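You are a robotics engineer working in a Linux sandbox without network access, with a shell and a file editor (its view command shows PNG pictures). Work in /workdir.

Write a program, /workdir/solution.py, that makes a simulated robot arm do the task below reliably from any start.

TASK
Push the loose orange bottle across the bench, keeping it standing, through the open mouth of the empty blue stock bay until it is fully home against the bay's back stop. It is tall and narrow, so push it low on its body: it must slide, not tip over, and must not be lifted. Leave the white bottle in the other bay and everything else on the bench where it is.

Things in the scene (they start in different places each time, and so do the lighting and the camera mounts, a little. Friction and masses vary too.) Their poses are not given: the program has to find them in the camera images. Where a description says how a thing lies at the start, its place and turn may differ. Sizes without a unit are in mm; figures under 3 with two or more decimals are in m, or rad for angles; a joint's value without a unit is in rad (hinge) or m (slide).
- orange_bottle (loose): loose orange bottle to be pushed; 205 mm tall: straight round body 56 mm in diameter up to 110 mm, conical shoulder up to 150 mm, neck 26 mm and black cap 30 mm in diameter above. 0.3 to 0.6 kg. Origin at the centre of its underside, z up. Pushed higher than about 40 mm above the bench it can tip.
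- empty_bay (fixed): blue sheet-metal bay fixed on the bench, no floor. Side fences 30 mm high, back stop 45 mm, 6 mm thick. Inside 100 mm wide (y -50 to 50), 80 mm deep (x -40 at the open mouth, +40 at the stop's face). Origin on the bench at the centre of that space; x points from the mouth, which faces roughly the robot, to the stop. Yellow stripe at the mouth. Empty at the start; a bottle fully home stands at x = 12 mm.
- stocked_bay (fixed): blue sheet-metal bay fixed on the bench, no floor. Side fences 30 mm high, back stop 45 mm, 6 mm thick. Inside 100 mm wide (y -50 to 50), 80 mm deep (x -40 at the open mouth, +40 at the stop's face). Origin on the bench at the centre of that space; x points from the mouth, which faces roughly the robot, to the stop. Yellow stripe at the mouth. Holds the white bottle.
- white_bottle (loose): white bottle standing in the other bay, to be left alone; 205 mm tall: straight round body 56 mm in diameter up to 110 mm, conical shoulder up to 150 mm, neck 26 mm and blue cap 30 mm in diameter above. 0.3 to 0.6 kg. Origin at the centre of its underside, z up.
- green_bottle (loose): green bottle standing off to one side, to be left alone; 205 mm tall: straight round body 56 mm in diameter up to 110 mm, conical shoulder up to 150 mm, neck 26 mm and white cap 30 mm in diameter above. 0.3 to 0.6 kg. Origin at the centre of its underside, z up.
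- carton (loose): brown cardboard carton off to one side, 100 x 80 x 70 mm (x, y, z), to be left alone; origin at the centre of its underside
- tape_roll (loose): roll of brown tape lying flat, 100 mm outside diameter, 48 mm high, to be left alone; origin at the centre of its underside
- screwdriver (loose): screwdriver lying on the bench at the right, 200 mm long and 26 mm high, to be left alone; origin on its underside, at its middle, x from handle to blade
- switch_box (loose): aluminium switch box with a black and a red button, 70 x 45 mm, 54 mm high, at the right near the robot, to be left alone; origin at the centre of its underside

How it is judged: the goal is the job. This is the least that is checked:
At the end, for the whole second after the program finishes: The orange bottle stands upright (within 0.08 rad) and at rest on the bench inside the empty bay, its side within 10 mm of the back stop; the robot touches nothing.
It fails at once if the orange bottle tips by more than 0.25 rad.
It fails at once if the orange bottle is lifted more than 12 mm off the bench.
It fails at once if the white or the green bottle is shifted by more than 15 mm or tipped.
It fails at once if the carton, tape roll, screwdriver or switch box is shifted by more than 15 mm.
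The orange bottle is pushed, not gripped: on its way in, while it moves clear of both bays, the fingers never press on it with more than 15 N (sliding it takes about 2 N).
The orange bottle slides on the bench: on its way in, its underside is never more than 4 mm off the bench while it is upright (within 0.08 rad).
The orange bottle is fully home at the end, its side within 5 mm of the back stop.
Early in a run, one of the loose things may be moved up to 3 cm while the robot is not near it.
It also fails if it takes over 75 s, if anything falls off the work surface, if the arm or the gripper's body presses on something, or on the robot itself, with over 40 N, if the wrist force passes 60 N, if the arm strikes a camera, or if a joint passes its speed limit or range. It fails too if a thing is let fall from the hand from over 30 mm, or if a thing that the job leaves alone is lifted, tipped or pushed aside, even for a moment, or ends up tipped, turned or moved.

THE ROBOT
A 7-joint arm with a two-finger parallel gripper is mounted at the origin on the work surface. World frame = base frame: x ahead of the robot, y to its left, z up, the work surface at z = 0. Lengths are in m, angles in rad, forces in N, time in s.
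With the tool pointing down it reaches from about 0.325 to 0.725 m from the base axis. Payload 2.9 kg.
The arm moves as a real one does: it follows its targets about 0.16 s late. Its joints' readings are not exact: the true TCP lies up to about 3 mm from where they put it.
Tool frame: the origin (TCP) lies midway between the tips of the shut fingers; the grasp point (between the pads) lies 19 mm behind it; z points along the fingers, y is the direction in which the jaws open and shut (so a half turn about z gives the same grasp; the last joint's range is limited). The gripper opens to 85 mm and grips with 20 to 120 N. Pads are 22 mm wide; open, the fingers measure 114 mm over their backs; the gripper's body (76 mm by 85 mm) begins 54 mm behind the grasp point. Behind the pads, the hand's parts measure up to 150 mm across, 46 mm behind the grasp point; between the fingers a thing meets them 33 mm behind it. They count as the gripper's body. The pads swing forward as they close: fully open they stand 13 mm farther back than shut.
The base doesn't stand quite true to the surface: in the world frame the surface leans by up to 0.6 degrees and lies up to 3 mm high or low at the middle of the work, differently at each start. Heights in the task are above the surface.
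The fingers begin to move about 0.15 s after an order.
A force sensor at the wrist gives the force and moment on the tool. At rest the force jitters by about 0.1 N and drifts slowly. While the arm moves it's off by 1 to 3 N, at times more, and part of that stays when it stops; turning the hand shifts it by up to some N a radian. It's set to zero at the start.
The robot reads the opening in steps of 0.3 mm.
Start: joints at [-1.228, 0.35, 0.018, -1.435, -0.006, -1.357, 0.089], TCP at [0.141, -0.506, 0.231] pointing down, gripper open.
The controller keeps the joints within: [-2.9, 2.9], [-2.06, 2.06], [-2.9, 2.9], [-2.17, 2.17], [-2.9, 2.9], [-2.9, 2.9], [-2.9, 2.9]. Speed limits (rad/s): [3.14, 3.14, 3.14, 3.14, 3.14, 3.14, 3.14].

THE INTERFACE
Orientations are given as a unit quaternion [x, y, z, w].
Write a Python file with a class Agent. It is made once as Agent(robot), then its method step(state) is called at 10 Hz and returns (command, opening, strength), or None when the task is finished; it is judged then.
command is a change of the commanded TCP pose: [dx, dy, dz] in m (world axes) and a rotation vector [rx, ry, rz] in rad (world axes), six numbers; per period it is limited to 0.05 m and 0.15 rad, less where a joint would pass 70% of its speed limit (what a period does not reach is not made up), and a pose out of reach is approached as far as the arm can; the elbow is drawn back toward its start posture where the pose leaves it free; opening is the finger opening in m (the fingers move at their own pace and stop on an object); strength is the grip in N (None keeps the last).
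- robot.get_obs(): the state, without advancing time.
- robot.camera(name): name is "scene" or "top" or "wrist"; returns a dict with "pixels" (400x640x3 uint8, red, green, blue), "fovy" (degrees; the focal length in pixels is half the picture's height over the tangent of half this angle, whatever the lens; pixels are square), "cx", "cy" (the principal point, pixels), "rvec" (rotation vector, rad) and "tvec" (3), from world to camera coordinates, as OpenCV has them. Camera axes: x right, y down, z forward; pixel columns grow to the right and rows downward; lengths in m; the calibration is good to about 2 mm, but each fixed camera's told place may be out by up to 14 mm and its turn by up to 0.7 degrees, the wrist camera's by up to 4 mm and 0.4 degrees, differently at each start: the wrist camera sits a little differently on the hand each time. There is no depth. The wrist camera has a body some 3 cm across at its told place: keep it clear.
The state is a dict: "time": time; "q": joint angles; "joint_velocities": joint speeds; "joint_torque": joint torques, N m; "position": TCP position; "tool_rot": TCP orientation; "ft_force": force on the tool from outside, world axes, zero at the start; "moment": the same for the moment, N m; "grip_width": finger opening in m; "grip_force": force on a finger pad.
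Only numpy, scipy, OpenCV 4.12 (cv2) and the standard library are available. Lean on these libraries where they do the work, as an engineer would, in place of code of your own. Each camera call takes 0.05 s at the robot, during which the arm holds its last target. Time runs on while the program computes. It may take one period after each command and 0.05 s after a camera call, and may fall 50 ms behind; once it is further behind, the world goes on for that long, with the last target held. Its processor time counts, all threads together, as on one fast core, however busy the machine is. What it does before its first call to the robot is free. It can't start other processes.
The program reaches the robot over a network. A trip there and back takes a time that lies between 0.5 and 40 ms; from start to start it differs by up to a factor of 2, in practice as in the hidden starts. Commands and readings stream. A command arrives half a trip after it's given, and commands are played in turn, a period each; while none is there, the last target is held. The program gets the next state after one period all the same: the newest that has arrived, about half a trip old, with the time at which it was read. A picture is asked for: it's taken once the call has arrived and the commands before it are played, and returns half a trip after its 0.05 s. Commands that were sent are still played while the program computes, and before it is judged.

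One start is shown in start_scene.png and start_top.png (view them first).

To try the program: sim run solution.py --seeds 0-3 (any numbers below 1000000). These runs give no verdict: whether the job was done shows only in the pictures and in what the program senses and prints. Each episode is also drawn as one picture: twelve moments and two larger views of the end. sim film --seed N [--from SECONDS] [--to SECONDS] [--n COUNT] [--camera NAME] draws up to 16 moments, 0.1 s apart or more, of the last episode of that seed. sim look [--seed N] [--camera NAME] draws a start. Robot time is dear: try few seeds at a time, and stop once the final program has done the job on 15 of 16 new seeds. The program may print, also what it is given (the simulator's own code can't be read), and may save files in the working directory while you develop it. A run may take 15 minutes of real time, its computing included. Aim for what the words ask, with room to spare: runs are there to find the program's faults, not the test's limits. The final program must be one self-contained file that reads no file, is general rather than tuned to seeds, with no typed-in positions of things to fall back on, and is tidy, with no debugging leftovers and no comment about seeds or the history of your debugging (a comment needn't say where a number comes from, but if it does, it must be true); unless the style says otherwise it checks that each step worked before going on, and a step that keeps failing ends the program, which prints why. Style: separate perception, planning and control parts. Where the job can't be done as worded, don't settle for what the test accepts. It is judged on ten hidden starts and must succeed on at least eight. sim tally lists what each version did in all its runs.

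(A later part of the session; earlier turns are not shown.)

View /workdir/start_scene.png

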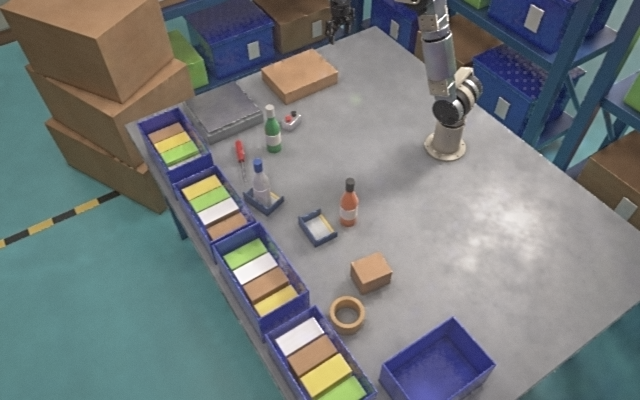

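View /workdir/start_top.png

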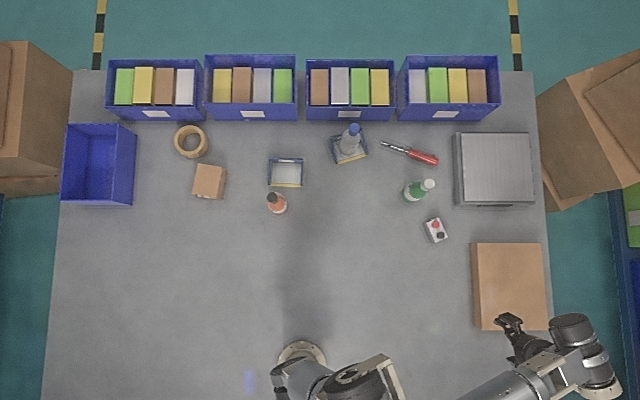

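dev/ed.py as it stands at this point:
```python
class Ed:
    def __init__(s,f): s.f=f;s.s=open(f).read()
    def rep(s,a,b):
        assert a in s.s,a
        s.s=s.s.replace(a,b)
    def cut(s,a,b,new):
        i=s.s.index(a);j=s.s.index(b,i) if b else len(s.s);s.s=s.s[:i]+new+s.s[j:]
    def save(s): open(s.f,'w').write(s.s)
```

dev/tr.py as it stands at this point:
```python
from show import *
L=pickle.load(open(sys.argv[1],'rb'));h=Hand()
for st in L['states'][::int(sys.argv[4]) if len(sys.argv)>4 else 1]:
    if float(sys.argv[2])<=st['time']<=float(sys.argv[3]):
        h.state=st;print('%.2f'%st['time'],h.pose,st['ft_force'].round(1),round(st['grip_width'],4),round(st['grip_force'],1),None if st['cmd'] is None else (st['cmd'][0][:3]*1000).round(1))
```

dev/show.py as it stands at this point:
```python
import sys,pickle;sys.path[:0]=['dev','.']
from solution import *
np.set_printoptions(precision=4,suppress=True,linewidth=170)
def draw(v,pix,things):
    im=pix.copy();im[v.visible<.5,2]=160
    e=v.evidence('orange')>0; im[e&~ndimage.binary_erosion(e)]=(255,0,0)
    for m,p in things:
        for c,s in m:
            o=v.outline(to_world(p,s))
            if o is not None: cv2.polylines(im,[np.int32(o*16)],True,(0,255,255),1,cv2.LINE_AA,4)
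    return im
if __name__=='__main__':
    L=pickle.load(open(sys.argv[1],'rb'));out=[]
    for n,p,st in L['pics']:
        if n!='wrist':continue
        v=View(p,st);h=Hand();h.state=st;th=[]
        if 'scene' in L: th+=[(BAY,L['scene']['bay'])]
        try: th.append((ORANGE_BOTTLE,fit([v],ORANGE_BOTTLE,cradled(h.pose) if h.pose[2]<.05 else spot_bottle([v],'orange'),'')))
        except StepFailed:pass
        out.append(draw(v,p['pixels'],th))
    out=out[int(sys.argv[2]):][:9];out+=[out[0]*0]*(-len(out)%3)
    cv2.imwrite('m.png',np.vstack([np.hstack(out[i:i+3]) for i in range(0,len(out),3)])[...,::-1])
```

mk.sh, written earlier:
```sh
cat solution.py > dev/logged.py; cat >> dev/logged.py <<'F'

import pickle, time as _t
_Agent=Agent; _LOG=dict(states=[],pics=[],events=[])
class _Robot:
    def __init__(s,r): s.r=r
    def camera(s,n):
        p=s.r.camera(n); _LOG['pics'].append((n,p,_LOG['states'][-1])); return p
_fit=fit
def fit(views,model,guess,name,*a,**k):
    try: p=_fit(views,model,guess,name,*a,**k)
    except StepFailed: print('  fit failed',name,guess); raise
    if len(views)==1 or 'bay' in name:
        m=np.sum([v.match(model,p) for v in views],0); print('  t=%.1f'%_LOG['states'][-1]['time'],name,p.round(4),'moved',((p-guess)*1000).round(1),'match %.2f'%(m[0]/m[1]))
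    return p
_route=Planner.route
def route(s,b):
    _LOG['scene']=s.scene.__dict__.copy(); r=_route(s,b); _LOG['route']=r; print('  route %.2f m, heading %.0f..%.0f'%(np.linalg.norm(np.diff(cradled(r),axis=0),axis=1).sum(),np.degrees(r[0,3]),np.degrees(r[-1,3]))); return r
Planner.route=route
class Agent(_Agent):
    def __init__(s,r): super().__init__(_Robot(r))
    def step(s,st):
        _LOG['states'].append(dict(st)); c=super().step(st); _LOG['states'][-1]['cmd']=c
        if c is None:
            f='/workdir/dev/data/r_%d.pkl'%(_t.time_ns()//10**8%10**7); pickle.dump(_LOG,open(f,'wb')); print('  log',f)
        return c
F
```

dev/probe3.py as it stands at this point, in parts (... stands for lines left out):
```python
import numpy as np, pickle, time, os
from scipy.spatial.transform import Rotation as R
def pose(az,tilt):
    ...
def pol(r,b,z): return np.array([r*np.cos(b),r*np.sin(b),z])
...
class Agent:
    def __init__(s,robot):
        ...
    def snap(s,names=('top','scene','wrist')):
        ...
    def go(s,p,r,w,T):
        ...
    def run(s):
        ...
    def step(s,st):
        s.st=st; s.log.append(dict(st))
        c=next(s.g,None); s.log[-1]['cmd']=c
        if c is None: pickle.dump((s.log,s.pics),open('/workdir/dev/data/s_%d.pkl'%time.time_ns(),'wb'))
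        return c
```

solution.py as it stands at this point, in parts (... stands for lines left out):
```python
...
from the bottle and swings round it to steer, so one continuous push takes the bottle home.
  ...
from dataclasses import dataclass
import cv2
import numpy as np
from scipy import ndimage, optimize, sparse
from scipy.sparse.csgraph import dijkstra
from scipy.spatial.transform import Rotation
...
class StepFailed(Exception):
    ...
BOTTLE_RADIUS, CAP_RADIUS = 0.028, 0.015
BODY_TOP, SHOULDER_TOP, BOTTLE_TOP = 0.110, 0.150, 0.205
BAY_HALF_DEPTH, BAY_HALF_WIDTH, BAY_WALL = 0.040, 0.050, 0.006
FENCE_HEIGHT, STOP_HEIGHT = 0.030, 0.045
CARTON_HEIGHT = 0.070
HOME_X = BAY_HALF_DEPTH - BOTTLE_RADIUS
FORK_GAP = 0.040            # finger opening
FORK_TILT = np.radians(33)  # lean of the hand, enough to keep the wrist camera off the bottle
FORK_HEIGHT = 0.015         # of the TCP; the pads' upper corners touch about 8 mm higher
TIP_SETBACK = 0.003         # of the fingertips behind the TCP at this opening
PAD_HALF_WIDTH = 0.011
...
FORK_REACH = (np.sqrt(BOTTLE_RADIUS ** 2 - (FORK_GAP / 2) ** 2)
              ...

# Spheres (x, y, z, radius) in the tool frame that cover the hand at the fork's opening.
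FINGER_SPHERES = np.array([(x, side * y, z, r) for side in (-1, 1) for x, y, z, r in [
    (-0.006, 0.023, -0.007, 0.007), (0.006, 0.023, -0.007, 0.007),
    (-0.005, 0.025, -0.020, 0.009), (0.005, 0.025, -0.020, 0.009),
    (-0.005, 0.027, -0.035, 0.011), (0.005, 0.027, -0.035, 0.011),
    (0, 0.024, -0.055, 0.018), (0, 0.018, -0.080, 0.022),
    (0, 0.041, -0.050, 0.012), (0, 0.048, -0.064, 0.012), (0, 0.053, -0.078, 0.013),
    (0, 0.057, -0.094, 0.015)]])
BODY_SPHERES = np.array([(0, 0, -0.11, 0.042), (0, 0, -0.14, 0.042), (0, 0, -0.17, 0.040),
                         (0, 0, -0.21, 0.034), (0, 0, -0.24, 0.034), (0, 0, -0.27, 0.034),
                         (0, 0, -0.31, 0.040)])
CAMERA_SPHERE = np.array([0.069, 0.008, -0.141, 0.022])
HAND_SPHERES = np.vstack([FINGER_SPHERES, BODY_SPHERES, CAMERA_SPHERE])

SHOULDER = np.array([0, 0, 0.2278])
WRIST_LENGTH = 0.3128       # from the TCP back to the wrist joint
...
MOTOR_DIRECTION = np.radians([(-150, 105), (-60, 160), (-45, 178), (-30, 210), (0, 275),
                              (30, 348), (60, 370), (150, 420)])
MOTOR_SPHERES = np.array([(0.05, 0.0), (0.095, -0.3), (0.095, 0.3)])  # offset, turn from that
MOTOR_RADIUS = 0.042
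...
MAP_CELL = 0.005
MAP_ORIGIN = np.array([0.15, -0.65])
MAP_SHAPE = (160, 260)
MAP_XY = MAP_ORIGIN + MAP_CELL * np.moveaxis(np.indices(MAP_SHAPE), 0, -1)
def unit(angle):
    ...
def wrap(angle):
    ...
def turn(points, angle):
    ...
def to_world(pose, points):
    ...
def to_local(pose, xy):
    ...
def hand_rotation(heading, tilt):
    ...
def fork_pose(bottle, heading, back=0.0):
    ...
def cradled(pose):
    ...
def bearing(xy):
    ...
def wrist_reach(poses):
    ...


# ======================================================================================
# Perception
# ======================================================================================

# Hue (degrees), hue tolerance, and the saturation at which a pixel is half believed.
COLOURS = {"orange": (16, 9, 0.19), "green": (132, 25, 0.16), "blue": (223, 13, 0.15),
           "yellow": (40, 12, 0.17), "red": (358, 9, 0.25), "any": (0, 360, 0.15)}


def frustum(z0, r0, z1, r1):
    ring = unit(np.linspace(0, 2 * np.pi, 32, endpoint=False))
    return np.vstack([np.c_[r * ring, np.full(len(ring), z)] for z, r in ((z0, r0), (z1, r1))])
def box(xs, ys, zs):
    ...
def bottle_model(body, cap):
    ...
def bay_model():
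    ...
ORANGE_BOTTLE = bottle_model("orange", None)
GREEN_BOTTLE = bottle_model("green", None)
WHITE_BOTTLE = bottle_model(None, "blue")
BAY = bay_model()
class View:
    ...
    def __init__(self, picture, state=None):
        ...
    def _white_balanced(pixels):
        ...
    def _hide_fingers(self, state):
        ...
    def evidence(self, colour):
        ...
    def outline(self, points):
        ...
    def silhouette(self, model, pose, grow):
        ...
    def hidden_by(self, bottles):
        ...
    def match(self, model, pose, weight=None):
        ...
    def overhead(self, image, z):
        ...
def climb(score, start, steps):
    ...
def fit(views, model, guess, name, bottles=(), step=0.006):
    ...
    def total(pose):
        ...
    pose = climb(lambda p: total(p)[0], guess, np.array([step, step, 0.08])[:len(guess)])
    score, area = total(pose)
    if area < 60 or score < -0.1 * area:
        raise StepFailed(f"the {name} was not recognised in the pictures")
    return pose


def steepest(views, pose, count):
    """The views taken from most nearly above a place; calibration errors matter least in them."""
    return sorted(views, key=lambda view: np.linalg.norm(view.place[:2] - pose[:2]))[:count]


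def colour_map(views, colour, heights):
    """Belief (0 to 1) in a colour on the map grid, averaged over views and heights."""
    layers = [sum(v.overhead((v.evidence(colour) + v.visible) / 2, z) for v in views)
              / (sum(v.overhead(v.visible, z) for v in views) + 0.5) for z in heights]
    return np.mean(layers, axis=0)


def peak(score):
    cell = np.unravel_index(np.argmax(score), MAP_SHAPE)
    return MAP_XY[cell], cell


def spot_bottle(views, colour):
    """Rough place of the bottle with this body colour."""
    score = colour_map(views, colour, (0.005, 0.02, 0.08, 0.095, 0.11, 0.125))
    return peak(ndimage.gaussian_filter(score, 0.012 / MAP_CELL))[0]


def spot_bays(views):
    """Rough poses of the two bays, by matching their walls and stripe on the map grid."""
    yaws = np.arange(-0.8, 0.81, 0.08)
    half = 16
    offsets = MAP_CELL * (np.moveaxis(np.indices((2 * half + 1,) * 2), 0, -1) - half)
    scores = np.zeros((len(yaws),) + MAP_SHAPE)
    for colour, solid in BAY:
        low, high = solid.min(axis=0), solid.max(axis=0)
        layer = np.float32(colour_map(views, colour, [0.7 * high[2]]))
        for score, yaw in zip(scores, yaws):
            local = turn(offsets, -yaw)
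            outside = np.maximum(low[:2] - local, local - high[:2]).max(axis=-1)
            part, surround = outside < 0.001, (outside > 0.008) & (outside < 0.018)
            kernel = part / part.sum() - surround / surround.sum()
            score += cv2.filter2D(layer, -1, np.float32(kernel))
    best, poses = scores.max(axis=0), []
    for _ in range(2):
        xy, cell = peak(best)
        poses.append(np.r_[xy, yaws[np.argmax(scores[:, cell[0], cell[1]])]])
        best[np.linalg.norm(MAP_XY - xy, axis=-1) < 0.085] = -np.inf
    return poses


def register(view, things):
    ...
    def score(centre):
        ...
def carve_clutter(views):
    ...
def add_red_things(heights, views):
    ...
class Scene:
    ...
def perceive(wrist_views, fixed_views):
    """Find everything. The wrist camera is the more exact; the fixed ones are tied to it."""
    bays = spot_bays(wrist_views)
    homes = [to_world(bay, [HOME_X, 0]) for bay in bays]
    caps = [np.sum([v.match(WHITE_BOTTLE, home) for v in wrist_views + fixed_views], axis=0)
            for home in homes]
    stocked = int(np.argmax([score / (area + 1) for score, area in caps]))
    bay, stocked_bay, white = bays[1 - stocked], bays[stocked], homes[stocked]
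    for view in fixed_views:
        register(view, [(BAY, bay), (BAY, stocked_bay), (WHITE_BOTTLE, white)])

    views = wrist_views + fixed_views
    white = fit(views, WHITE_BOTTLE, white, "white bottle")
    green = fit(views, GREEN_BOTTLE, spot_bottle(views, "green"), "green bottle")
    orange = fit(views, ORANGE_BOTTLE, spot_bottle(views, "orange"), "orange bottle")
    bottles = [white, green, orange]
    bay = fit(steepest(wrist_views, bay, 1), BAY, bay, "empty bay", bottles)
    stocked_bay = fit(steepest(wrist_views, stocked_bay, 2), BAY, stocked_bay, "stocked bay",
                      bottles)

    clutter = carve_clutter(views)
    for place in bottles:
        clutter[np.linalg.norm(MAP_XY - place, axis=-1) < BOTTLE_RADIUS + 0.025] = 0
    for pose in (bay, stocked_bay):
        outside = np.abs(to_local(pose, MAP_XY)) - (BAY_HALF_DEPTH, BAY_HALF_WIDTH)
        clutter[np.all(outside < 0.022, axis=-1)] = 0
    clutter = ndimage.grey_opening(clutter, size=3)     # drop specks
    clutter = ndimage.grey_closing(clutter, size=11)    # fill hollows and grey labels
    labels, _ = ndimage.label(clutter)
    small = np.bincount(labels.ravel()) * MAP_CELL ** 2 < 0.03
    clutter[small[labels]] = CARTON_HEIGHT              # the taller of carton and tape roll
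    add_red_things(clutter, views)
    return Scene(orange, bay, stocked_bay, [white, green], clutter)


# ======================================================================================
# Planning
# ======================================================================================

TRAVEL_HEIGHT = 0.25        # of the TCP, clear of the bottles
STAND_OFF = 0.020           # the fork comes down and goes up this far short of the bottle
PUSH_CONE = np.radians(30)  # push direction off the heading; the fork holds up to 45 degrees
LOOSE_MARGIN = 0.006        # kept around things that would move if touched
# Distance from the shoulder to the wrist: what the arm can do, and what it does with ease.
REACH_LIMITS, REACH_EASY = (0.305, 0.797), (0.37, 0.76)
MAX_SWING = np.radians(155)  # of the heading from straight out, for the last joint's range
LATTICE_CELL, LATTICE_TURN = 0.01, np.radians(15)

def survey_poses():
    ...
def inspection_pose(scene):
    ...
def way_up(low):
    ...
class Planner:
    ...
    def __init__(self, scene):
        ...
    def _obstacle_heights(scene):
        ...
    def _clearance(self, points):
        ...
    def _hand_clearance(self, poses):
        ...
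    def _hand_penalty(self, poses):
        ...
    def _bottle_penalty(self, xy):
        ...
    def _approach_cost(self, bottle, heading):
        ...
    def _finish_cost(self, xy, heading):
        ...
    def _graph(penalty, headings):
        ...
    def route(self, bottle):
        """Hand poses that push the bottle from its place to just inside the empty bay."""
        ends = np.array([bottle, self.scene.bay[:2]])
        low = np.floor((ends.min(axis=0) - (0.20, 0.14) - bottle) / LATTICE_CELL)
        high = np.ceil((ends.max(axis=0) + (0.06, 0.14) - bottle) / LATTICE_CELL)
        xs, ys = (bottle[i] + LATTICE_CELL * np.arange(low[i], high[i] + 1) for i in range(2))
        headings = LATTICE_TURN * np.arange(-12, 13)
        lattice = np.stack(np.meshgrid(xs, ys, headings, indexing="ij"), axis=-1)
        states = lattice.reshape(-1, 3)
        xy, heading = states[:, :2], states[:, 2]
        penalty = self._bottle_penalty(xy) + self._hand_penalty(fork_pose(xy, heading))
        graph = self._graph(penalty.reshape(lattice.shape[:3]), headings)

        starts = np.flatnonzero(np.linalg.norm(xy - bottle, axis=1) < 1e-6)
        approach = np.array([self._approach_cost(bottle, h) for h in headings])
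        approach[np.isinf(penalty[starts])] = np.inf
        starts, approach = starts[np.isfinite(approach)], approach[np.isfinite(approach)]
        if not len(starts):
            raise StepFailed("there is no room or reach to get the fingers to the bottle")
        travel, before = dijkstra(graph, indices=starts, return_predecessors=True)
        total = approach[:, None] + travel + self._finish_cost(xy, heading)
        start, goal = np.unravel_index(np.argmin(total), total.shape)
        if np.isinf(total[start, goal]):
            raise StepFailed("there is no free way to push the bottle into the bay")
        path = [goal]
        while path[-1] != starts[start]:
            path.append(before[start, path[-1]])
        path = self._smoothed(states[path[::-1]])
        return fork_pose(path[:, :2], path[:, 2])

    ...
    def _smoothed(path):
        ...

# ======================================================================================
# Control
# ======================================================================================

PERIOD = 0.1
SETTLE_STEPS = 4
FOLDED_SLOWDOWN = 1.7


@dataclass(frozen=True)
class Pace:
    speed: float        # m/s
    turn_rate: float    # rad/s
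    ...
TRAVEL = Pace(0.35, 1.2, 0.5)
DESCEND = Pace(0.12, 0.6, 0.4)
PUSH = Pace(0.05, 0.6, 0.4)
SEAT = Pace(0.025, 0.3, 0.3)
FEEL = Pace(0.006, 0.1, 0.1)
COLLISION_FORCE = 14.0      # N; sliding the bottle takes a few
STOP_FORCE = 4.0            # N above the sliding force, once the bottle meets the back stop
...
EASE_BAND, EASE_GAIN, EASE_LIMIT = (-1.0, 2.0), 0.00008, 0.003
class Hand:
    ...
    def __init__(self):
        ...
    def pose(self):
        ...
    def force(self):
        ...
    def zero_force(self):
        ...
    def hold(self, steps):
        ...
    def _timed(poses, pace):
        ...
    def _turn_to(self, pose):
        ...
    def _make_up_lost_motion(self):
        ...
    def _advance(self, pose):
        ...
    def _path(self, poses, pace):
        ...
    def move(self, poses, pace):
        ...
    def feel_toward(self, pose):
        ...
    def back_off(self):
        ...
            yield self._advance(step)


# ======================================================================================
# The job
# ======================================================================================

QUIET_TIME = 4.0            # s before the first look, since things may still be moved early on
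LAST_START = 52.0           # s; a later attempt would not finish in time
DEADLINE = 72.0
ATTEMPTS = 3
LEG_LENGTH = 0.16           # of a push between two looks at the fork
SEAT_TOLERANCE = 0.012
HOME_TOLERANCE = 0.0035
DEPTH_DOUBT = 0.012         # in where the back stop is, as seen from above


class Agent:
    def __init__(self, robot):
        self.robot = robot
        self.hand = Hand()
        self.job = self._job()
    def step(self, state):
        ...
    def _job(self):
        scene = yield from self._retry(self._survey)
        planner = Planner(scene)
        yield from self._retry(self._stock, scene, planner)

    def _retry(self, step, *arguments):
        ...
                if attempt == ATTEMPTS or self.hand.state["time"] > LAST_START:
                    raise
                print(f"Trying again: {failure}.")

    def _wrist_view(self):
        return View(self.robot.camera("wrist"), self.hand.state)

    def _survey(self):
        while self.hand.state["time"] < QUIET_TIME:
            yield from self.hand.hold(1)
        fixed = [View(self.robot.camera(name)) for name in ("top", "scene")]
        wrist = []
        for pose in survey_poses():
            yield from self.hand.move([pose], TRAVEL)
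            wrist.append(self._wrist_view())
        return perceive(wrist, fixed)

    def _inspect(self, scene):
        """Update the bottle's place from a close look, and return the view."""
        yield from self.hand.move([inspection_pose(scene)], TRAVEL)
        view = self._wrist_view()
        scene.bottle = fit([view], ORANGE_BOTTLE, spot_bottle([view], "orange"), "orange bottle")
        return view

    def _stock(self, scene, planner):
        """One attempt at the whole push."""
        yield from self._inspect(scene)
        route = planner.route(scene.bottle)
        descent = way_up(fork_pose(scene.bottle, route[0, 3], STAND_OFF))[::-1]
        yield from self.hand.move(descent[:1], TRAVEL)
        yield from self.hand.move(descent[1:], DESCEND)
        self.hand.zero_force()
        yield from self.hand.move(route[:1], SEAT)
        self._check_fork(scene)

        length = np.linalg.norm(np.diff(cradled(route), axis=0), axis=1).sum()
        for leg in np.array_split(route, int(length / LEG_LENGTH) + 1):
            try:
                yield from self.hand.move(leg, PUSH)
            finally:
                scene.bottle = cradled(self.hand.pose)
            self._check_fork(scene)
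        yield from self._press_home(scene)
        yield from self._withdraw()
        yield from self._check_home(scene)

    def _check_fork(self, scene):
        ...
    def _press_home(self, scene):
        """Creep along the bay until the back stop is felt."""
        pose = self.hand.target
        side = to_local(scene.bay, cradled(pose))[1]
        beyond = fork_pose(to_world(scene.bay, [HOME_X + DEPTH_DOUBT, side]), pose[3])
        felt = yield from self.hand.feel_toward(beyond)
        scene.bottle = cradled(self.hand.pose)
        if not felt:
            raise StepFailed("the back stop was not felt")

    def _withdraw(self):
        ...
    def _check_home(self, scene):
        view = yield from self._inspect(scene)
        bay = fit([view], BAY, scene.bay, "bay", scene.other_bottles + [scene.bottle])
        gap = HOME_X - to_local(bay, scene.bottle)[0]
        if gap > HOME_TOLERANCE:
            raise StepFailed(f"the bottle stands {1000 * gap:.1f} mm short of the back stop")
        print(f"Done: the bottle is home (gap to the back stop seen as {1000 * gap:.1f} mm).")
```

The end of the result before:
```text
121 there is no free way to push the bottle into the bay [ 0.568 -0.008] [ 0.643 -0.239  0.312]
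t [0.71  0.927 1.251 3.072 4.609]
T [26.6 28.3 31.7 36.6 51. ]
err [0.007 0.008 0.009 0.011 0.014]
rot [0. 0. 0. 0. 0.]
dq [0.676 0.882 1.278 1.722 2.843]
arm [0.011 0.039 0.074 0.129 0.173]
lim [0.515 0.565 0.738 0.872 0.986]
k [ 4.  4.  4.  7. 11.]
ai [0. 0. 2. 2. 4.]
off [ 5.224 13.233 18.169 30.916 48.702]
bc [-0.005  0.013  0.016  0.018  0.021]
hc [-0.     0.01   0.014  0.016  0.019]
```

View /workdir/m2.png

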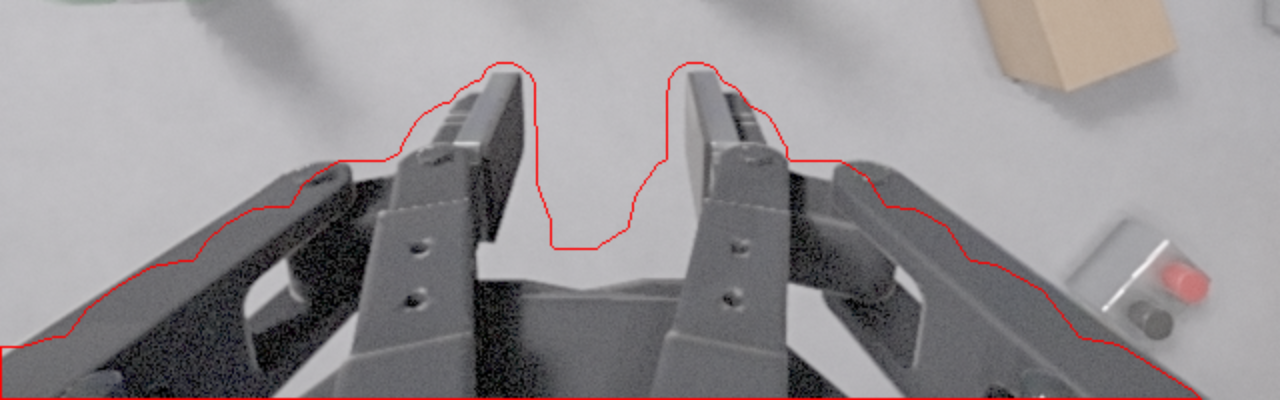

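```bash
cd /workdir; python3 - <<'E'
import sys;sys.path.insert(0,'dev')
from ed import Ed
e=Ed('solution.py')
e.rep('''    (0, 0.041, -0.050, 0.012), (0, 0.048, -0.064, 0.012), (0, 0.053, -0.078, 0.013),
    (0, 0.057, -0.094, 0.015)]])''','''    (0, 0.041, -0.050, 0.014), (0, 0.047, -0.063, 0.015), (0, 0.053, -0.077, 0.016),
    (0, 0.056, -0.094, 0.017)]])''')
e.save()
E
export OMP_NUM_THREADS=1 OPENBLAS_NUM_THREADS=1; python3 dev/mc.py 128 | grep -v "'dq': 2"; sh dev/mk.sh; for s in 16 25 9; do sim run dev/logged.py --seeds $s; done
```

```text
1 there is no free way to push the bottle into the bay [ 0.624 -0.048] [ 0.664  0.192 -0.238]
57 there is no free way to push the bottle into the bay [ 0.55  -0.027] [ 0.643 -0.239  0.312]
121 there is no free way to push the bottle into the bay [ 0.568 -0.008] [ 0.643 -0.239  0.312]
t [0.719 0.892 1.21  2.074 4.079]
T [26.6  28.14 31.7  36.72 51.6 ]
err [0.007 0.008 0.009 0.012 0.014]
rot [0. 0. 0. 0. 0.]
dq [0.74  0.883 1.267 1.696 2.843]
arm [0.017 0.038 0.076 0.13  0.173]
lim [0.515 0.566 0.74  0.874 0.986]
k [ 4.  4.  4.  7. 11.]
ai [0. 0. 2. 2. 4.]
off [ 5.799 13.18  17.343 32.936 48.702]
bc [-0.005  0.013  0.016  0.019  0.021]
hc [-0.     0.011  0.014  0.016  0.019]
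seed 16: ran (45.28 s, 2.54 s of it while the program computed)
  peaks (forces smoothed over 0.04 s; joint_speed as a share of its limit): {'wrist_N': 11.36, 'joint_speed': 0.34}
  printed:
      t=10.1 empty bay [ 0.622  -0.2592 -0.0974] moved [  2.    0.8 -17.4] match 0.56
      t=10.1 stocked bay [0.679  0.0145 0.1562] moved [-1.  -0.5 -3.8] match -0.15
      t=13.4 orange bottle [0.6157 0.1021] moved [0.7 2.1] match 0.67
      route 0.45 m, heading -120..-15
      t=21.3 bottle in the fork [0.618  0.1036] moved [1.5 1.8] match 0.80
      t=26.4 bottle in the fork [ 0.5167 -0.0545] moved [0.2 2.6] match 0.86
      t=29.8 bottle in the fork [ 0.5147 -0.1758] moved [-1.5  2.3] match 0.88
      t=34.4 bottle in the fork [ 0.6107 -0.2669] moved [-1.2  0.9] match 0.95
      t=43.9 orange bottle [ 0.636  -0.2548] moved [-4.  -4.8] match 0.82
      t=43.9 bay [ 0.6221 -0.259  -0.0898] moved [0.1 0.2 7.6] match 0.02
    Done: the bottle is home (gap to the back stop seen as -1.4 mm).
      log /workdir/dev/data/r_2208087.pkl
seed 16 drawn, picture: /workdir/pics/film_10_16.png
1 run
seed 25: ran (59.36 s, 2.32 s of it while the program computed)
  peaks (forces smoothed over 0.04 s; joint_speed as a share of its limit): {'wrist_N': 11.28, 'joint_speed': 0.69}
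  printed:
      t=10.0 empty bay [ 0.5313  0.221  -0.0873] moved [-3.7  1.  -7.3] match 0.60
      t=10.0 stocked bay [ 0.5553 -0.1313  0.0536] moved [  0.3  -1.3 -26.4] match 0.28
      t=13.4 orange bottle [ 0.5648 -0.0168] moved [-0.2  3.2] match 0.81
      route 0.44 m, heading -150..0
      t=21.4 bottle in the fork [ 0.5661 -0.021 ] moved [ 2.8 -4.2] match 0.87
      t=31.6 bottle in the fork [0.5223 0.0259] moved [-2.  -0.9] match 0.90
      t=38.6 bottle in the fork [0.4415 0.1355] moved [ 0.7 -2.1] match 0.86
      t=46.9 bottle in the fork [0.5234 0.2266] moved [-1.3  1.2] match 0.90
      t=58.0 orange bottle [0.5465 0.2287] moved [ 1.5 -6.3] match 0.81
      t=58.0 bay [ 0.5336  0.2208 -0.0846] moved [ 2.3 -0.2  2.7] match 0.08
    Done: the bottle is home (gap to the back stop seen as -0.2 mm).
      log /workdir/dev/data/r_2209219.pkl
seed 25 drawn, picture: /workdir/pics/film_11_25.png
1 run
seed 9: ran (45.09 s, 3.5 s of it while the program computed)
  peaks (forces smoothed over 0.04 s; joint_speed as a share of its limit): {'wrist_N': 8.5, 'joint_speed': 0.48}
  printed:
      t=10.0 empty bay [ 0.5523 -0.0098  0.1624] moved [-2.7  0.2  2.4] match 0.63
      t=10.0 stocked bay [0.6783 0.0693 0.0579] moved [ -1.7  -0.7 -22.1] match 0.13
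      t=14.4 orange bottle [0.5111 0.1328] moved [1.1 2.8] match 0.77
      route 0.24 m, heading -120..15
      t=22.2 bottle in the fork [0.5087 0.1356] moved [-2.6  2. ] match 0.86
      t=26.6 bottle in the fork [0.4517 0.0187] moved [-2.4  0.4] match 0.92
      t=32.6 bottle in the fork [ 0.5415 -0.0082] moved [ 0.2 -2.3] match 0.91
      t=43.7 orange bottle [0.5646 0.    ] moved [-0.4 -5. ] match 0.63
      t=43.7 bay [ 0.5536 -0.0106  0.1686] moved [ 1.3 -0.8  6.2] match -0.17
    Done: the bottle is home (gap to the back stop seen as -0.6 mm).
      log /workdir/dev/data/r_2210058.pkl
seed 9 drawn, picture: /workdir/pics/film_12_9.png
1 run
```

View /workdir/pics/film_11_25.png

```bash
cd /workdir; python3 dev/tr.py dev/data/r_2209219.pkl 20 54 5; python3 dev/show.py dev/data/r_2210058.pkl 2
```

View /workdir/m.png

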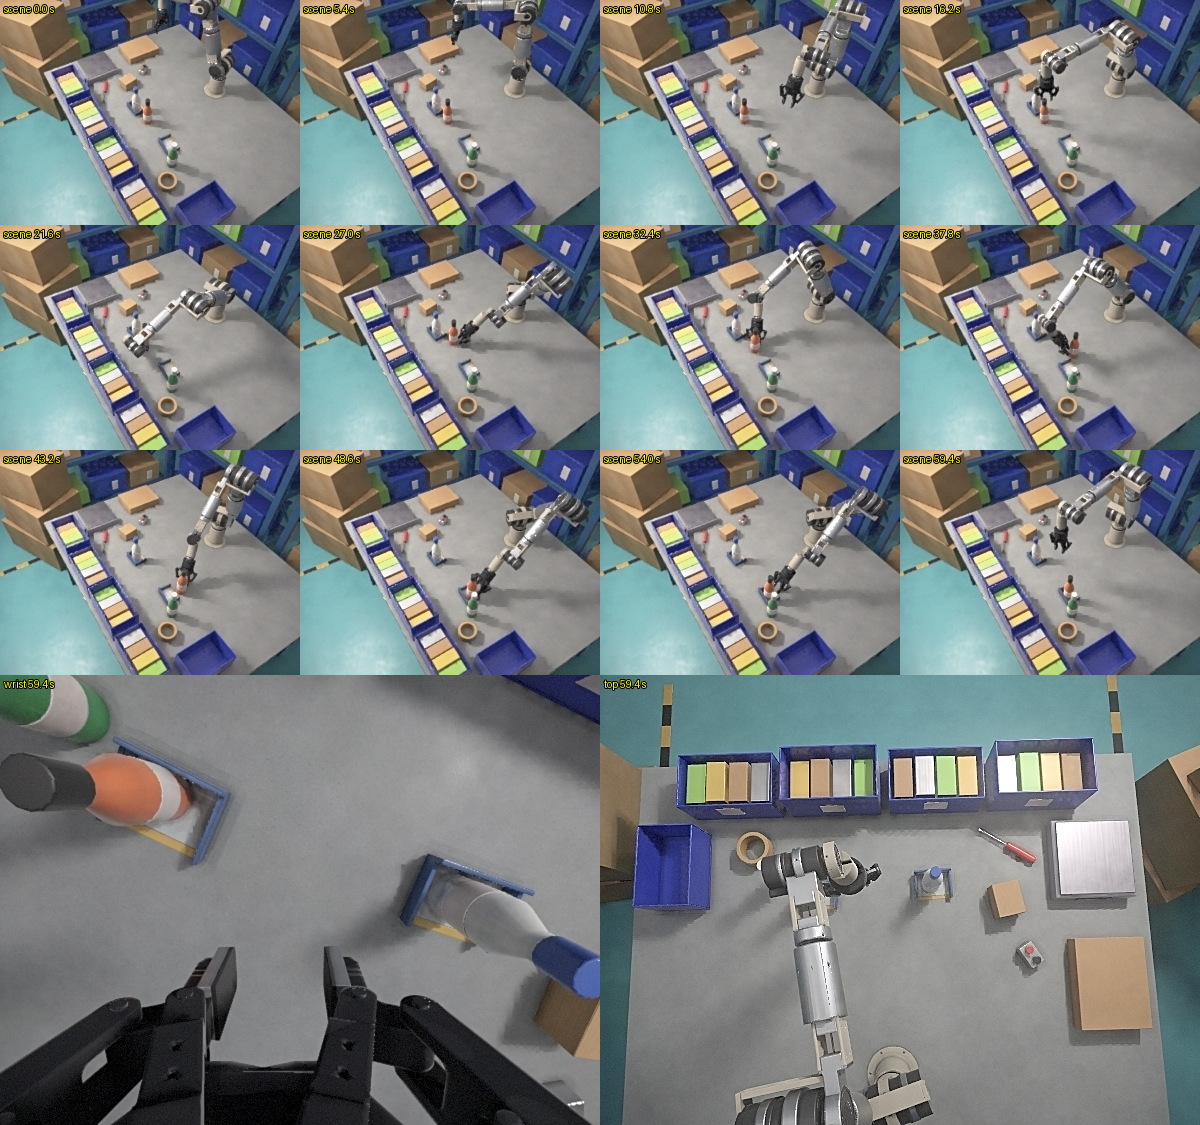

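```text
20.32 [ 0.6023  0.0061  0.0133 -2.6136  0.5785] [-0.4  0.3  0. ] 0.0401 0.0 [-2.2 -1.2  0. ]
20.82 [ 0.5927  0.0008  0.0147 -2.6137  0.5762] [-0.1 -0.1  0.1] 0.0401 0.0 [-1.6 -0.9  0. ]
21.32 [ 0.5869 -0.0029  0.0153 -2.6102  0.5749] [ 0.7  0.1 -0.3] 0.0401 0.5 [0. 0. 0.]
21.90 [ 0.5821 -0.0039  0.0154 -2.6155  0.5752] [ 0.9 -0.2 -0.4] 0.0401 0.6 [-5.  0.  0.]
22.40 [ 0.5589 -0.003   0.0156 -2.6144  0.5749] [ 0.7  0.1 -0.3] 0.0401 0.5 [-5.   0.1  0. ]
22.90 [ 0.5348 -0.0013  0.0155 -2.5703  0.5731] [ 1.6 -0.2  1.9] 0.0401 0.9 [-2.2  1.1  0. ]
23.40 [ 0.5223  0.0029  0.0156 -2.3353  0.575 ] [ 0.3 -0.3  0.7] 0.0401 0.6 [-1.4  0.9  0. ]
23.90 [ 0.5149  0.0069  0.016  -2.0586  0.5765] [-0.5  0.3  0.3] 0.0401 0.0 [-1.5  0.5  0. ]
24.40 [ 0.5076  0.0128  0.0152 -1.7689  0.5737] [-0.2 -0.1 -0. ] 0.0401 0.0 [-1.5  0.1  0. ]
24.90 [ 0.5002  0.0149  0.0156 -1.4831  0.5737] [-0.6 -0.3  0.4] 0.0401 0.0 [-1.5 -0.3  0. ]
25.40 [ 0.4931  0.0129  0.0159 -1.201   0.5744] [-0.6  0.3  0.4] 0.0401 0.0 [-1.3 -0.7  0. ]
25.90 [ 0.4869  0.0089  0.0161 -0.9199  0.5749] [-0.6  0.6 -0.2] 0.0401 0.0 [-0.9 -0.9  0. ]
26.40 [ 0.4809  0.0074  0.0157 -0.6751  0.5648] [-0.9 -0.3  0.2] 0.0401 0.0 [-0.5 -0.8  0. ]
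26.90 [ 0.4783  0.0014  0.0161 -0.4946  0.5712] [-0.   0.1  0.3] 0.0401 0.0 [-0.4 -0.8  0. ]
27.40 [ 0.4763 -0.0036  0.016  -0.3296  0.571 ] [-0.4  0.   0.4] 0.0401 0.0 [-0.2 -0.9  0. ]
27.90 [ 0.4753 -0.0091  0.0158 -0.1659  0.5743] [-0.2  0.1  0.6] 0.0401 0.0 [-0.1 -0.9  0. ]
28.40 [ 0.4746 -0.0172  0.0161 -0.0146  0.5732] [-0.5  0.2  0.2] 0.0401 0.0 [ 0.  -0.9  0. ]
28.90 [ 0.4734 -0.0193  0.0168  0.1536  0.5744] [-0.7  0.4  0.4] 0.0401 0.0 [ 0.2 -0.8  0. ]
29.40 [ 0.477  -0.0249  0.015   0.3149  0.5734] [-0.1  0.2  0.1] 0.0401 0.0 [ 0.5 -0.6  0. ]
29.90 [ 0.4794 -0.0291  0.0151  0.4771  0.5732] [-0.6 -0.1  0.1] 0.0401 0.2 [1.1 0.2 0. ]
30.40 [ 0.4859 -0.0258  0.015   0.6722  0.5735] [-1.1 -0.8  0.3] 0.0401 0.6 [2.4 3.8 0. ]
30.90 [ 0.4968 -0.0084  0.0151  0.7715  0.5746] [-0.8 -1.8 -0.9] 0.0401 0.5 [2.1 3.7 0. ]
31.40 [0.5048 0.0069 0.0139 0.8076 0.5725] [-1.4 -1.8  2.9] 0.0401 1.2 [0.  0.  0.1]
31.98 [0.5067 0.0073 0.0152 0.8126 0.5736] [-1.2 -1.9  0.6] 0.0401 0.8 [2.4 3.6 0. ]
32.48 [0.5163 0.0222 0.0164 0.9483 0.5748] [-0.5 -1.4  2. ] 0.0401 0.9 [1.  3.5 0. ]
32.98 [0.5222 0.0379 0.0154 1.1636 0.5739] [-0.4 -1.7  2.3] 0.0401 1.0 [0.8 4.1 0. ]
33.48 [0.5249 0.0574 0.0153 1.3015 0.5747] [ 0.3 -2.   1.9] 0.0401 1.0 [0.9 3.9 0. ]
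33.98 [0.53   0.075  0.0154 1.4739 0.5738] [ 0.1 -0.2  0.2] 0.0401 0.6 [1.5 0.4 0. ]
34.48 [0.5374 0.0773 0.0153 1.75   0.5735] [-0.2 -0.2 -0.2] 0.0401 0.2 [1.4 0.5 0. ]
34.98 [0.5446 0.076  0.0149 2.0237 0.5709] [-0.4 -0.5 -0.1] 0.0401 0.0 [1.2 0.9 0. ]
35.48 [0.5502 0.0795 0.0148 2.3055 0.5712] [-0.5 -0.2  0.1] 0.0401 0.0 [-0.2  1.2  0. ]
35.98 [0.5462 0.0896 0.0155 2.5714 0.5727] [ 0.3  0.1 -0.6] 0.0401 0.3 [-4.9  0.7  0. ]
36.48 [0.5224 0.0929 0.0145 2.6114 0.5748] [ 0.5 -0.3 -1.3] 0.0401 0.6 [-4.5  1.9 -0. ]
36.98 [0.5    0.1028 0.0157 2.609  0.5736] [ 0.8 -0.6 -1. ] 0.0401 0.6 [-4.5  1.9  0. ]
37.48 [0.478  0.1123 0.0158 2.5486 0.5735] [ 0.4  0.1 -0.3] 0.0401 0.7 [-3.1  0.4  0. ]
37.98 [0.4623 0.1151 0.0158 2.3352 0.5734] [ 1.1 -0.4  0.7] 0.0401 0.7 [-1.1  0.4  0. ]
38.48 [0.4572 0.1159 0.0157 2.2178 0.5734] [ 0.7 -1.7  2.5] 0.0401 1.0 [0. 0. 0.]
39.08 [0.4546 0.1185 0.0156 2.1664 0.5749] [ 0.2 -1.4  0.6] 0.0401 0.7 [-2.3  1.7  0. ]
39.58 [0.4443 0.1248 0.0158 1.9318 0.5739] [ 0.9 -0.8  0.1] 0.0401 0.7 [-1.8  0.9  0. ]
40.08 [0.4359 0.1295 0.0159 1.6647 0.5737] [-0.7 -1.2  0.8] 0.0401 0.6 [-0.6  4.6  0. ]
40.58 [0.4319 0.1504 0.0158 1.5111 0.5741] [ 0.1 -1.1  1.2] 0.0401 0.7 [-0.2  3.2  0. ]
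41.08 [0.4309 0.1671 0.0157 1.3077 0.574 ] [-0.8 -1.   1.7] 0.0401 0.8 [0.4 2.4 0. ]
41.58 [0.4328 0.1791 0.0157 1.135  0.5738] [-1.2 -1.4  1.1] 0.0401 0.8 [0.4 1.7 0. ]
42.08 [0.435  0.1879 0.0156 0.9844 0.5737] [-1.  -1.   0.5] 0.0401 0.7 [0.4 1.6 0. ]
42.58 [0.4363 0.1991 0.0159 0.8324 0.5755] [-0.7 -0.3 -0.4] 0.0401 0.5 [0.3 1.5 0. ]
43.08 [0.4385 0.2071 0.0186 0.6957 0.5805] [-1.1 -0.6 -1. ] 0.0401 0.6 [-0.1  1.1  0. ]
43.58 [0.4376 0.2128 0.0183 0.5309 0.5793] [-0.6 -1.   0.7] 0.0401 0.4 [-0.2  0.9  0. ]
44.08 [0.432  0.2171 0.0145 0.3388 0.5691] [-0.2  0.2 -0.4] 0.0401 0.0 [0.  0.9 0. ]
44.58 [0.4319 0.2215 0.0126 0.1692 0.566 ] [-0.5  0.3  0.2] 0.0401 0.0 [0.8 0.9 0. ]
45.08 [0.4355 0.2282 0.012  0.0258 0.5647] [-1.8 -0.6  1.6] 0.0401 0.8 [3.1 0.2 0. ]
45.58 [ 0.4555  0.2255  0.0157 -0.0028  0.5721] [-1.   0.6 -1.7] 0.0401 0.7 [ 3.7  0.  -0. ]
46.08 [ 0.4759  0.2222  0.0148 -0.0055  0.5725] [-2.1  0.2  1.4] 0.0401 1.3 [ 4.5 -0.   0. ]
46.58 [ 0.4939  0.223   0.0154 -0.0065  0.573 ] [-0.9  0.2 -2. ] 0.0401 0.8 [ 0.   0.  -0.1]
47.16 [ 0.4966  0.2243  0.0163 -0.0075  0.5757] [-0.  0. -0.] 0.0401 0.0 [ 0.6 -0.1  0. ]
47.66 [ 0.4986  0.2234  0.0157 -0.0021  0.574 ] [-1.4  1.   1.8] 0.0401 0.9 [ 0.6 -0.1  0. ]
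48.16 [ 0.5014  0.2227  0.0155 -0.0056  0.5736] [-1.5  1.   1.8] 0.0401 0.8 [ 0.6 -0.1  0. ]
48.66 [ 0.5043  0.2223  0.0154 -0.007   0.5734] [-1.8  0.2  1.3] 0.0401 0.7 [ 0.6 -0.1  0. ]
49.16 [ 0.5073  0.2222  0.0155 -0.009   0.5736] [-1.8  0.2  0.8] 0.0401 0.7 [ 0.6 -0.1  0. ]
49.66 [ 0.5102  0.2221  0.0155 -0.0072  0.5736] [-1.4  0.1  0. ] 0.0401 0.6 [ 0.6 -0.1  0. ]
50.16 [ 0.5132  0.2218  0.0155 -0.0062  0.5737] [-1.4  0.  -0.5] 0.0401 0.6 [ 0.6 -0.1  0. ]
50.66 [ 0.5161  0.2215  0.0155 -0.006   0.5737] [-1.4  0.3 -0.7] 0.0401 0.6 [ 0.6 -0.1  0. ]
51.16 [ 0.5188  0.221   0.0154 -0.0059  0.5734] [-1.4  0.5 -0. ] 0.0401 0.6 [ 0.6 -0.1  0. ]
51.66 [ 0.5214  0.2202  0.0152 -0.0061  0.5728] [-1.8  0.7  1.3] 0.0401 0.8 [ 0.6 -0.1  0. ]
52.16 [ 0.5237  0.2201  0.0148 -0.0092  0.5709] [-7.3 -0.5  4.7] 0.0401 3.0 [-0.6  0.   0.2]
52.66 [ 0.5228  0.2225  0.0164 -0.0104  0.5752] [-0.2 -0.5 -0.4] 0.0401 0.4 [-2.5  0.   0. ]
53.16 [ 0.5083  0.2221  0.0164 -0.0044  0.574 ] [-0.4 -0.3  0.3] 0.0401 0.0 [0. 0. 0.]
53.66 [ 0.5062  0.2207  0.0166 -0.006   0.5742] [-0.2  0.   0. ] 0.0401 0.0 [0.  0.  5.8]
```

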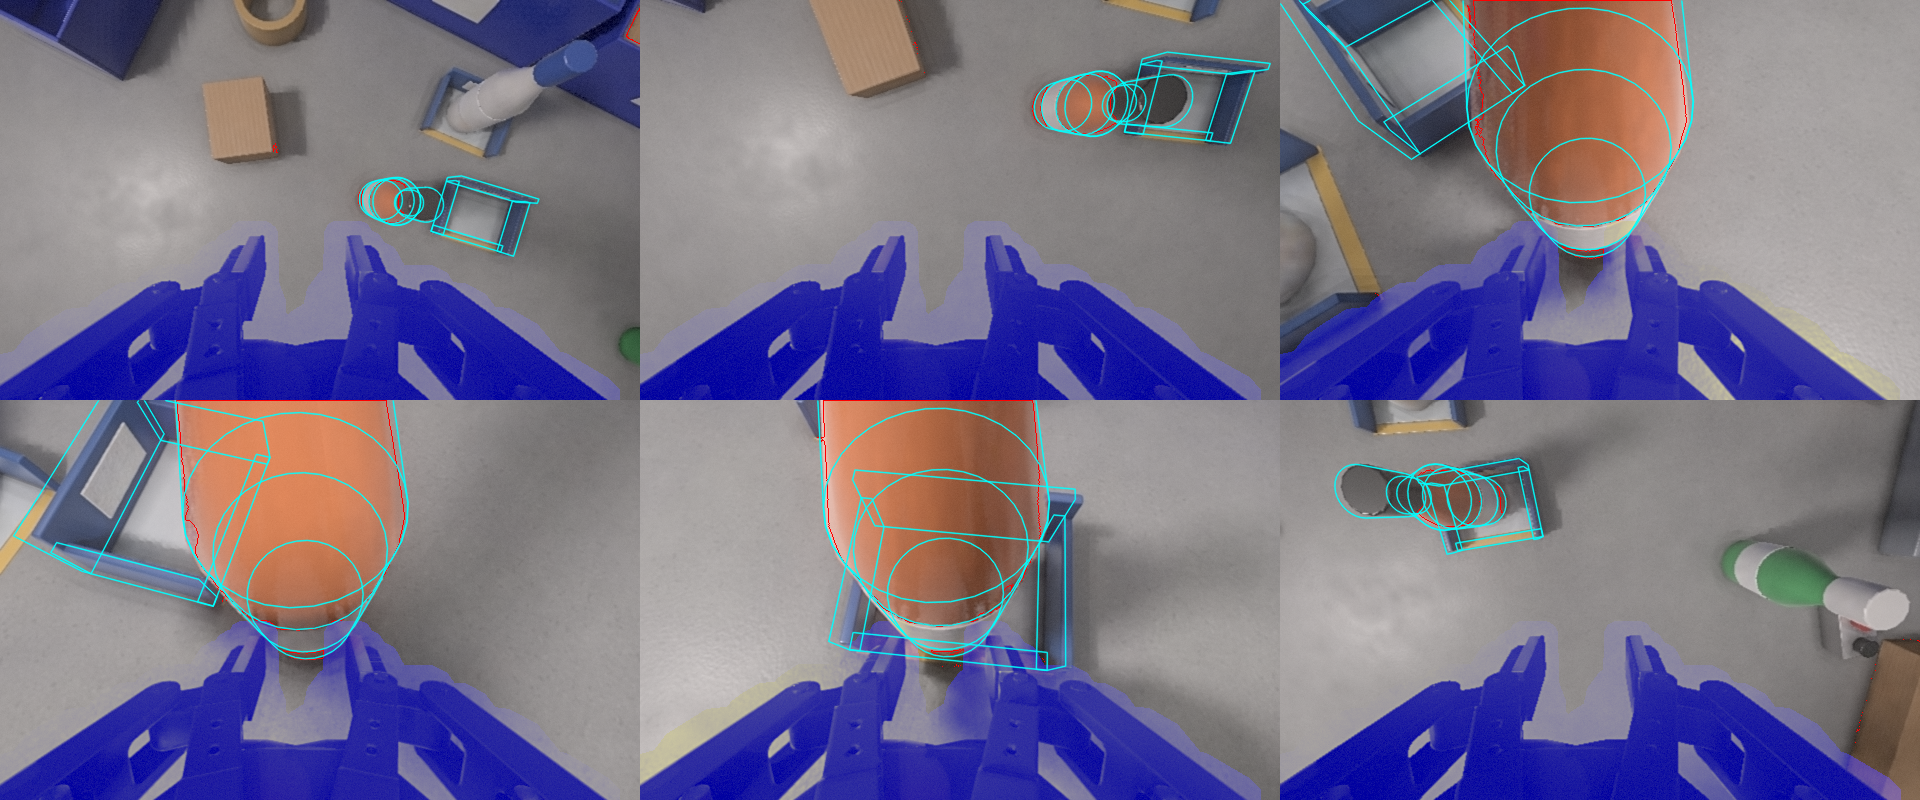

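```bash
cd /workdir; python3 - <<'E'
import sys;sys.path.insert(0,'dev')
from ed import Ed
e=Ed('solution.py')
e.rep('"orange": (16, 9, 0.19)','"orange": (15, 8, 0.19)')
e.cut("def spot_bottle","def spot_bays",'''def spot_bottle(views, colour, near=None):
    """Rough place of the bottle with this body colour, anywhere or near a known place."""
    score = colour_map(views, colour, (0.005, 0.02, 0.09, 0.10, 0.115, 0.13))
    score = ndimage.gaussian_filter(score, 0.012 / MAP_CELL)
    if near is not None:
        score[np.linalg.norm(MAP_XY - near, axis=-1) > 0.08] = -1
    return peak(score)[0]


''')
e.cut("def steepest","def colour_map",'''def steepest(views, pose):
    """The two views from most nearly above a place; calibration errors matter least in them."""
    return sorted(views, key=lambda view: np.linalg.norm(view.place[:2] - pose[:2]))[:2]


''')
e.cut("    bay = fit(steepest","\n    clutter = carve",'''    bay = fit(steepest(wrist_views, bay), BAY, bay, "empty bay", bottles)
    stocked_bay = fit(steepest(wrist_views, stocked_bay), BAY, stocked_bay, "stocked bay", bottles)
''')
e.rep('''        scene.bottle = fit([view], ORANGE_BOTTLE, spot_bottle([view], "orange"), "orange bottle")''','''        guess = spot_bottle([view], "orange", near=scene.bottle)
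        scene.bottle = fit([view], ORANGE_BOTTLE, guess, "orange bottle")''')
e.rep("        scene = yield from self._retry(self._survey)\n","        scene = yield from self._retry(self._survey, self.hand.pose)\n")
e.rep('''    def _survey(self):
''','''    def _survey(self, parking):
        """Use the fixed cameras with the arm out of their way, then the wrist camera."""
        yield from self.hand.move([parking], TRAVEL)
''')
e.rep("QUIET_TIME = 4.0 ","QUIET_TIME = 4.5 ").__class__
e.rep("DEADLINE = 72.0","DEADLINE = 73.0")
e.rep("FOLDED_SLOWDOWN = 1.7","FOLDED_SLOWDOWN = 2.0")
e.rep('''        path = self._smoothed(states[path[::-1]])
''','''        path = states[path[::-1]]
        x, y = to_local(self.scene.bay, path[-1, :2])
        if x < HOME_X - DEPTH_DOUBT:
            last = to_world(self.scene.bay, [HOME_X - DEPTH_DOUBT, y])
            path = np.vstack([path, np.r_[last, path[-1, 2]]])
        path = self._smoothed(path)
''')
e.rep("from its place to just inside the empty bay","from its place to just short of the back stop")
e.rep("DEPTH_DOUBT = 0.012         # in where the back stop is, as seen from above\n","")
e.rep("PUSH_CONE =","DEPTH_DOUBT = 0.012         # in where the back stop is, as seen from above\nPUSH_CONE =")
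e.rep("[HOME_X + DEPTH_DOUBT, side]","[HOME_X + 1.5 * DEPTH_DOUBT, side]")
e.rep('''        yield from self._inspect(scene)
        route''','''        if abs(self.hand.state["grip_width"] - FORK_GAP) > 0.003:
            raise StepFailed("the fingers did not take up the fork's opening")
        yield from self._inspect(scene)
        route''')
e.save()
e=Ed('dev/mk.sh')
e.rep("m=np.sum([v.match(model,p) for v in views],0)","m=np.sum([v.match(model,p,v.hidden_by(a[0]) if a else None) for v in views],0)")
e.rep("    if len(views)==1 or 'bay' in name:\n","    if 1:\n")
e.rep("        if c is None:\n","""        if c is None:
            s.robot.camera('scene'); low=[x for x in _LOG['states'] if x['position'][2]<.03]
            if low:
                b=_LOG['scene']['bay']; out=[x for x in low if np.linalg.norm(x['position'][:2]-b[:2])>.04] or low[:1]
                print('  outside bay: max force %.1f pad %.1f; z %.4f..%.4f'%(max(np.linalg.norm(x['ft_force']-low[0]['ft_force']) for x in out),max(x['grip_force'] for x in out),min(x['position'][2] for x in low),max(x['position'][2] for x in low if x['grip_force']>0)))
""")
e.save()
E
cat > dev/t5.py <<'E'
from show import *
import glob
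for f in sorted(glob.glob('dev/data/r_*.pkl'))[int(sys.argv[1]):]:
    L=pickle.load(open(f,'rb'));P=L['pics'];F=[View(p[1]) for p in P[:2]];W=[View(p[1],p[2]) for p in P[2:5]];sc=perceive(W,F);V=W+F;o=f[-11:]
    for c in('orange','green'):
        s=ndimage.gaussian_filter(colour_map(V,c,(0.005, 0.02, 0.09, 0.10, 0.115, 0.13)),2.4);xy,_=peak(s);o+=' %s %.2f/%.2f'%(c,s.max(),s[np.linalg.norm(MAP_XY-xy,axis=-1)>.1].max())
    for b in (sc.bay,sc.stocked_bay):
        m=np.sum([v.match(WHITE_BOTTLE,to_world(b,[HOME_X,0])) for v in V],0);o+=' cap %.2f'%(m[0]/m[1])
    for m,p in((WHITE_BOTTLE,sc.other_bottles[0]),(GREEN_BOTTLE,sc.other_bottles[1]),(ORANGE_BOTTLE,sc.bottle)):
        m=np.sum([v.match(m,p) for v in V],0);o+=' %.2f'%(m[0]/m[1])
    print(o,to_local(sc.stocked_bay,sc.other_bottles[0]))
hs=[]
for s in range(1,82):
    im=cv2.imread(f'pics/look_{s}.png')[...,::-1].copy()
    if s==7:continue
    v=View(dict(P[0][1],pixels=im));h=v.hsv[255:300,490:525];hs.append(np.median(h[...,0]))
print('cardboard hue',np.percentile(hs,[0,5,50,95,100]))
E
python3 dev/t5.py 1; sh dev/mk.sh; for s in 2 73 34; do sim run dev/logged.py --seeds $s; done
```

```text
2202474.pkl orange 0.55/0.08 green 0.57/0.07 cap -0.33 cap 0.49 0.68 0.54 0.63 [ 0.0075 -0.0045]
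2208087.pkl orange 0.62/0.10 green 0.55/0.07 cap -0.98 cap 0.43 0.66 0.47 0.62 [ 0.0149 -0.0092]
2209219.pkl orange 0.62/0.12 green 0.57/0.07 cap -0.88 cap 0.48 0.69 0.56 0.48 [0.009  0.0044]
2210058.pkl orange 0.61/0.09 green 0.65/0.13 cap -0.91 cap 0.91 0.92 0.68 0.62 [ 0.0118 -0.0011]
cardboard hue [23.9847 26.0421 29.1879 33.5037 34.9411]
seed 2: ran (38.14 s, 3.22 s of it while the program computed)
  peaks (forces smoothed over 0.04 s; joint_speed as a share of its limit): {'wrist_N': 4.52, 'joint_speed': 0.4}
  printed:
      t=10.6 white bottle [ 0.6997 -0.165 ] moved [-1.7 -1.2] match 0.89
      t=10.6 green bottle [ 0.5332 -0.3315] moved [-1.8 -6.5] match 0.62
      t=10.6 orange bottle [ 0.6134 -0.021 ] moved [8.4 4. ] match 0.61
      t=10.6 empty bay [ 0.6631  0.203  -0.2686] moved [ -1.9   3.  -28.6] match 0.51
      t=10.6 stocked bay [ 0.6904 -0.1612 -0.2963] moved [ 0.4 -1.2 23.7] match 0.74
      t=14.5 orange bottle [ 0.6108 -0.0219] moved [ 0.8 -1.9] match 0.71
      route 0.35 m, heading 60..-15
      t=21.5 bottle in the fork [ 0.6179 -0.0234] moved [ 7.  -1.5] match 0.75
      t=25.2 bottle in the fork [0.5907 0.0831] moved [ 2.3 -1.6] match 0.79
    Trying again: the arm strayed 12 mm from its path.
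      t=35.3 orange bottle [0.5718 0.1998] moved [ 1.8 -0.2] match 0.65
    Trying again: there is no free way to push the bottle into the bay.
      t=36.5 orange bottle [0.5712 0.1999] moved [ 1.2 -0.1] match 0.64
    Stopped: there is no free way to push the bottle into the bay.
      outside bay: max force 5.0 pad 1.9; z 0.0131..0.0178
      log /workdir/dev/data/r_2211359.pkl
seed 2 drawn, picture: /workdir/pics/film_13_2.png
1 run
seed 73: ran (18.35 s, 2.3 s of it while the program computed)
  peaks (forces smoothed over 0.04 s; joint_speed as a share of its limit): {'wrist_N': 2.67, 'joint_speed': 0.16}
  printed:
      t=10.5 white bottle [0.6555 0.0638] moved [ -6.2 -13.4] match 0.83
      t=10.5 green bottle [0.5087 0.3987] moved [-1.3  8.7] match 0.44
      t=10.5 orange bottle [ 0.5768 -0.0291] moved [6.8 5.9] match 0.29
      t=10.5 empty bay [ 0.6505 -0.2351  0.288 ] moved [  5.5  -0.1 -32. ] match 0.30
      t=10.5 stocked bay [ 0.6457  0.0794 -0.2325] moved [-4.3 -0.6  7.5] match 0.56
      t=14.0 orange bottle [ 0.5827 -0.0493] moved [-2.3  5.7] match 0.83
    Trying again: there is no free way to push the bottle into the bay.
      t=15.3 orange bottle [ 0.5827 -0.049 ] moved [-2.3  1. ] match 0.84
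    Trying again: there is no free way to push the bottle into the bay.
      t=16.5 orange bottle [ 0.5829 -0.0489] moved [-2.1  1.1] match 0.84
    Stopped: there is no free way to push the bottle into the bay.
      log /workdir/dev/data/r_2211703.pkl
seed 73 drawn, picture: /workdir/pics/film_14_73.png
1 run
seed 34: ran (18.0 s, 2.55 s of it while the program computed)
  peaks (forces smoothed over 0.04 s; joint_speed as a share of its limit): {'wrist_N': 2.47, 'joint_speed': 0.16}
  printed:
      t=10.5 white bottle [ 0.6116 -0.0956] moved [-0.4  8.4] match 0.77
      t=10.5 green bottle [0.5263 0.3199] moved [1.3 9.9] match 0.58
      t=10.5 orange bottle [0.4686 0.1911] moved [-16.4  16.1] match 0.56
      t=10.5 empty bay [0.6514 0.2614 0.0641] moved [ -3.6   1.4 -15.9] match 0.61
      t=10.5 stocked bay [ 0.6015 -0.1035  0.1498] moved [ 1.5  1.5 69.8] match 0.69
      t=13.5 orange bottle [0.4678 0.1926] moved [-2.2  2.6] match 0.75
    Trying again: there is no free way to push the bottle into the bay.
      t=14.9 orange bottle [0.4678 0.1926] moved [-2.2  2.6] match 0.74
    Trying again: there is no free way to push the bottle into the bay.
      t=16.1 orange bottle [0.4676 0.1925] moved [-2.4  2.5] match 0.75
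    Stopped: there is no free way to push the bottle into the bay.
      log /workdir/dev/data/r_2212031.pkl
seed 34 drawn, picture: /workdir/pics/film_15_34.png
1 run
```

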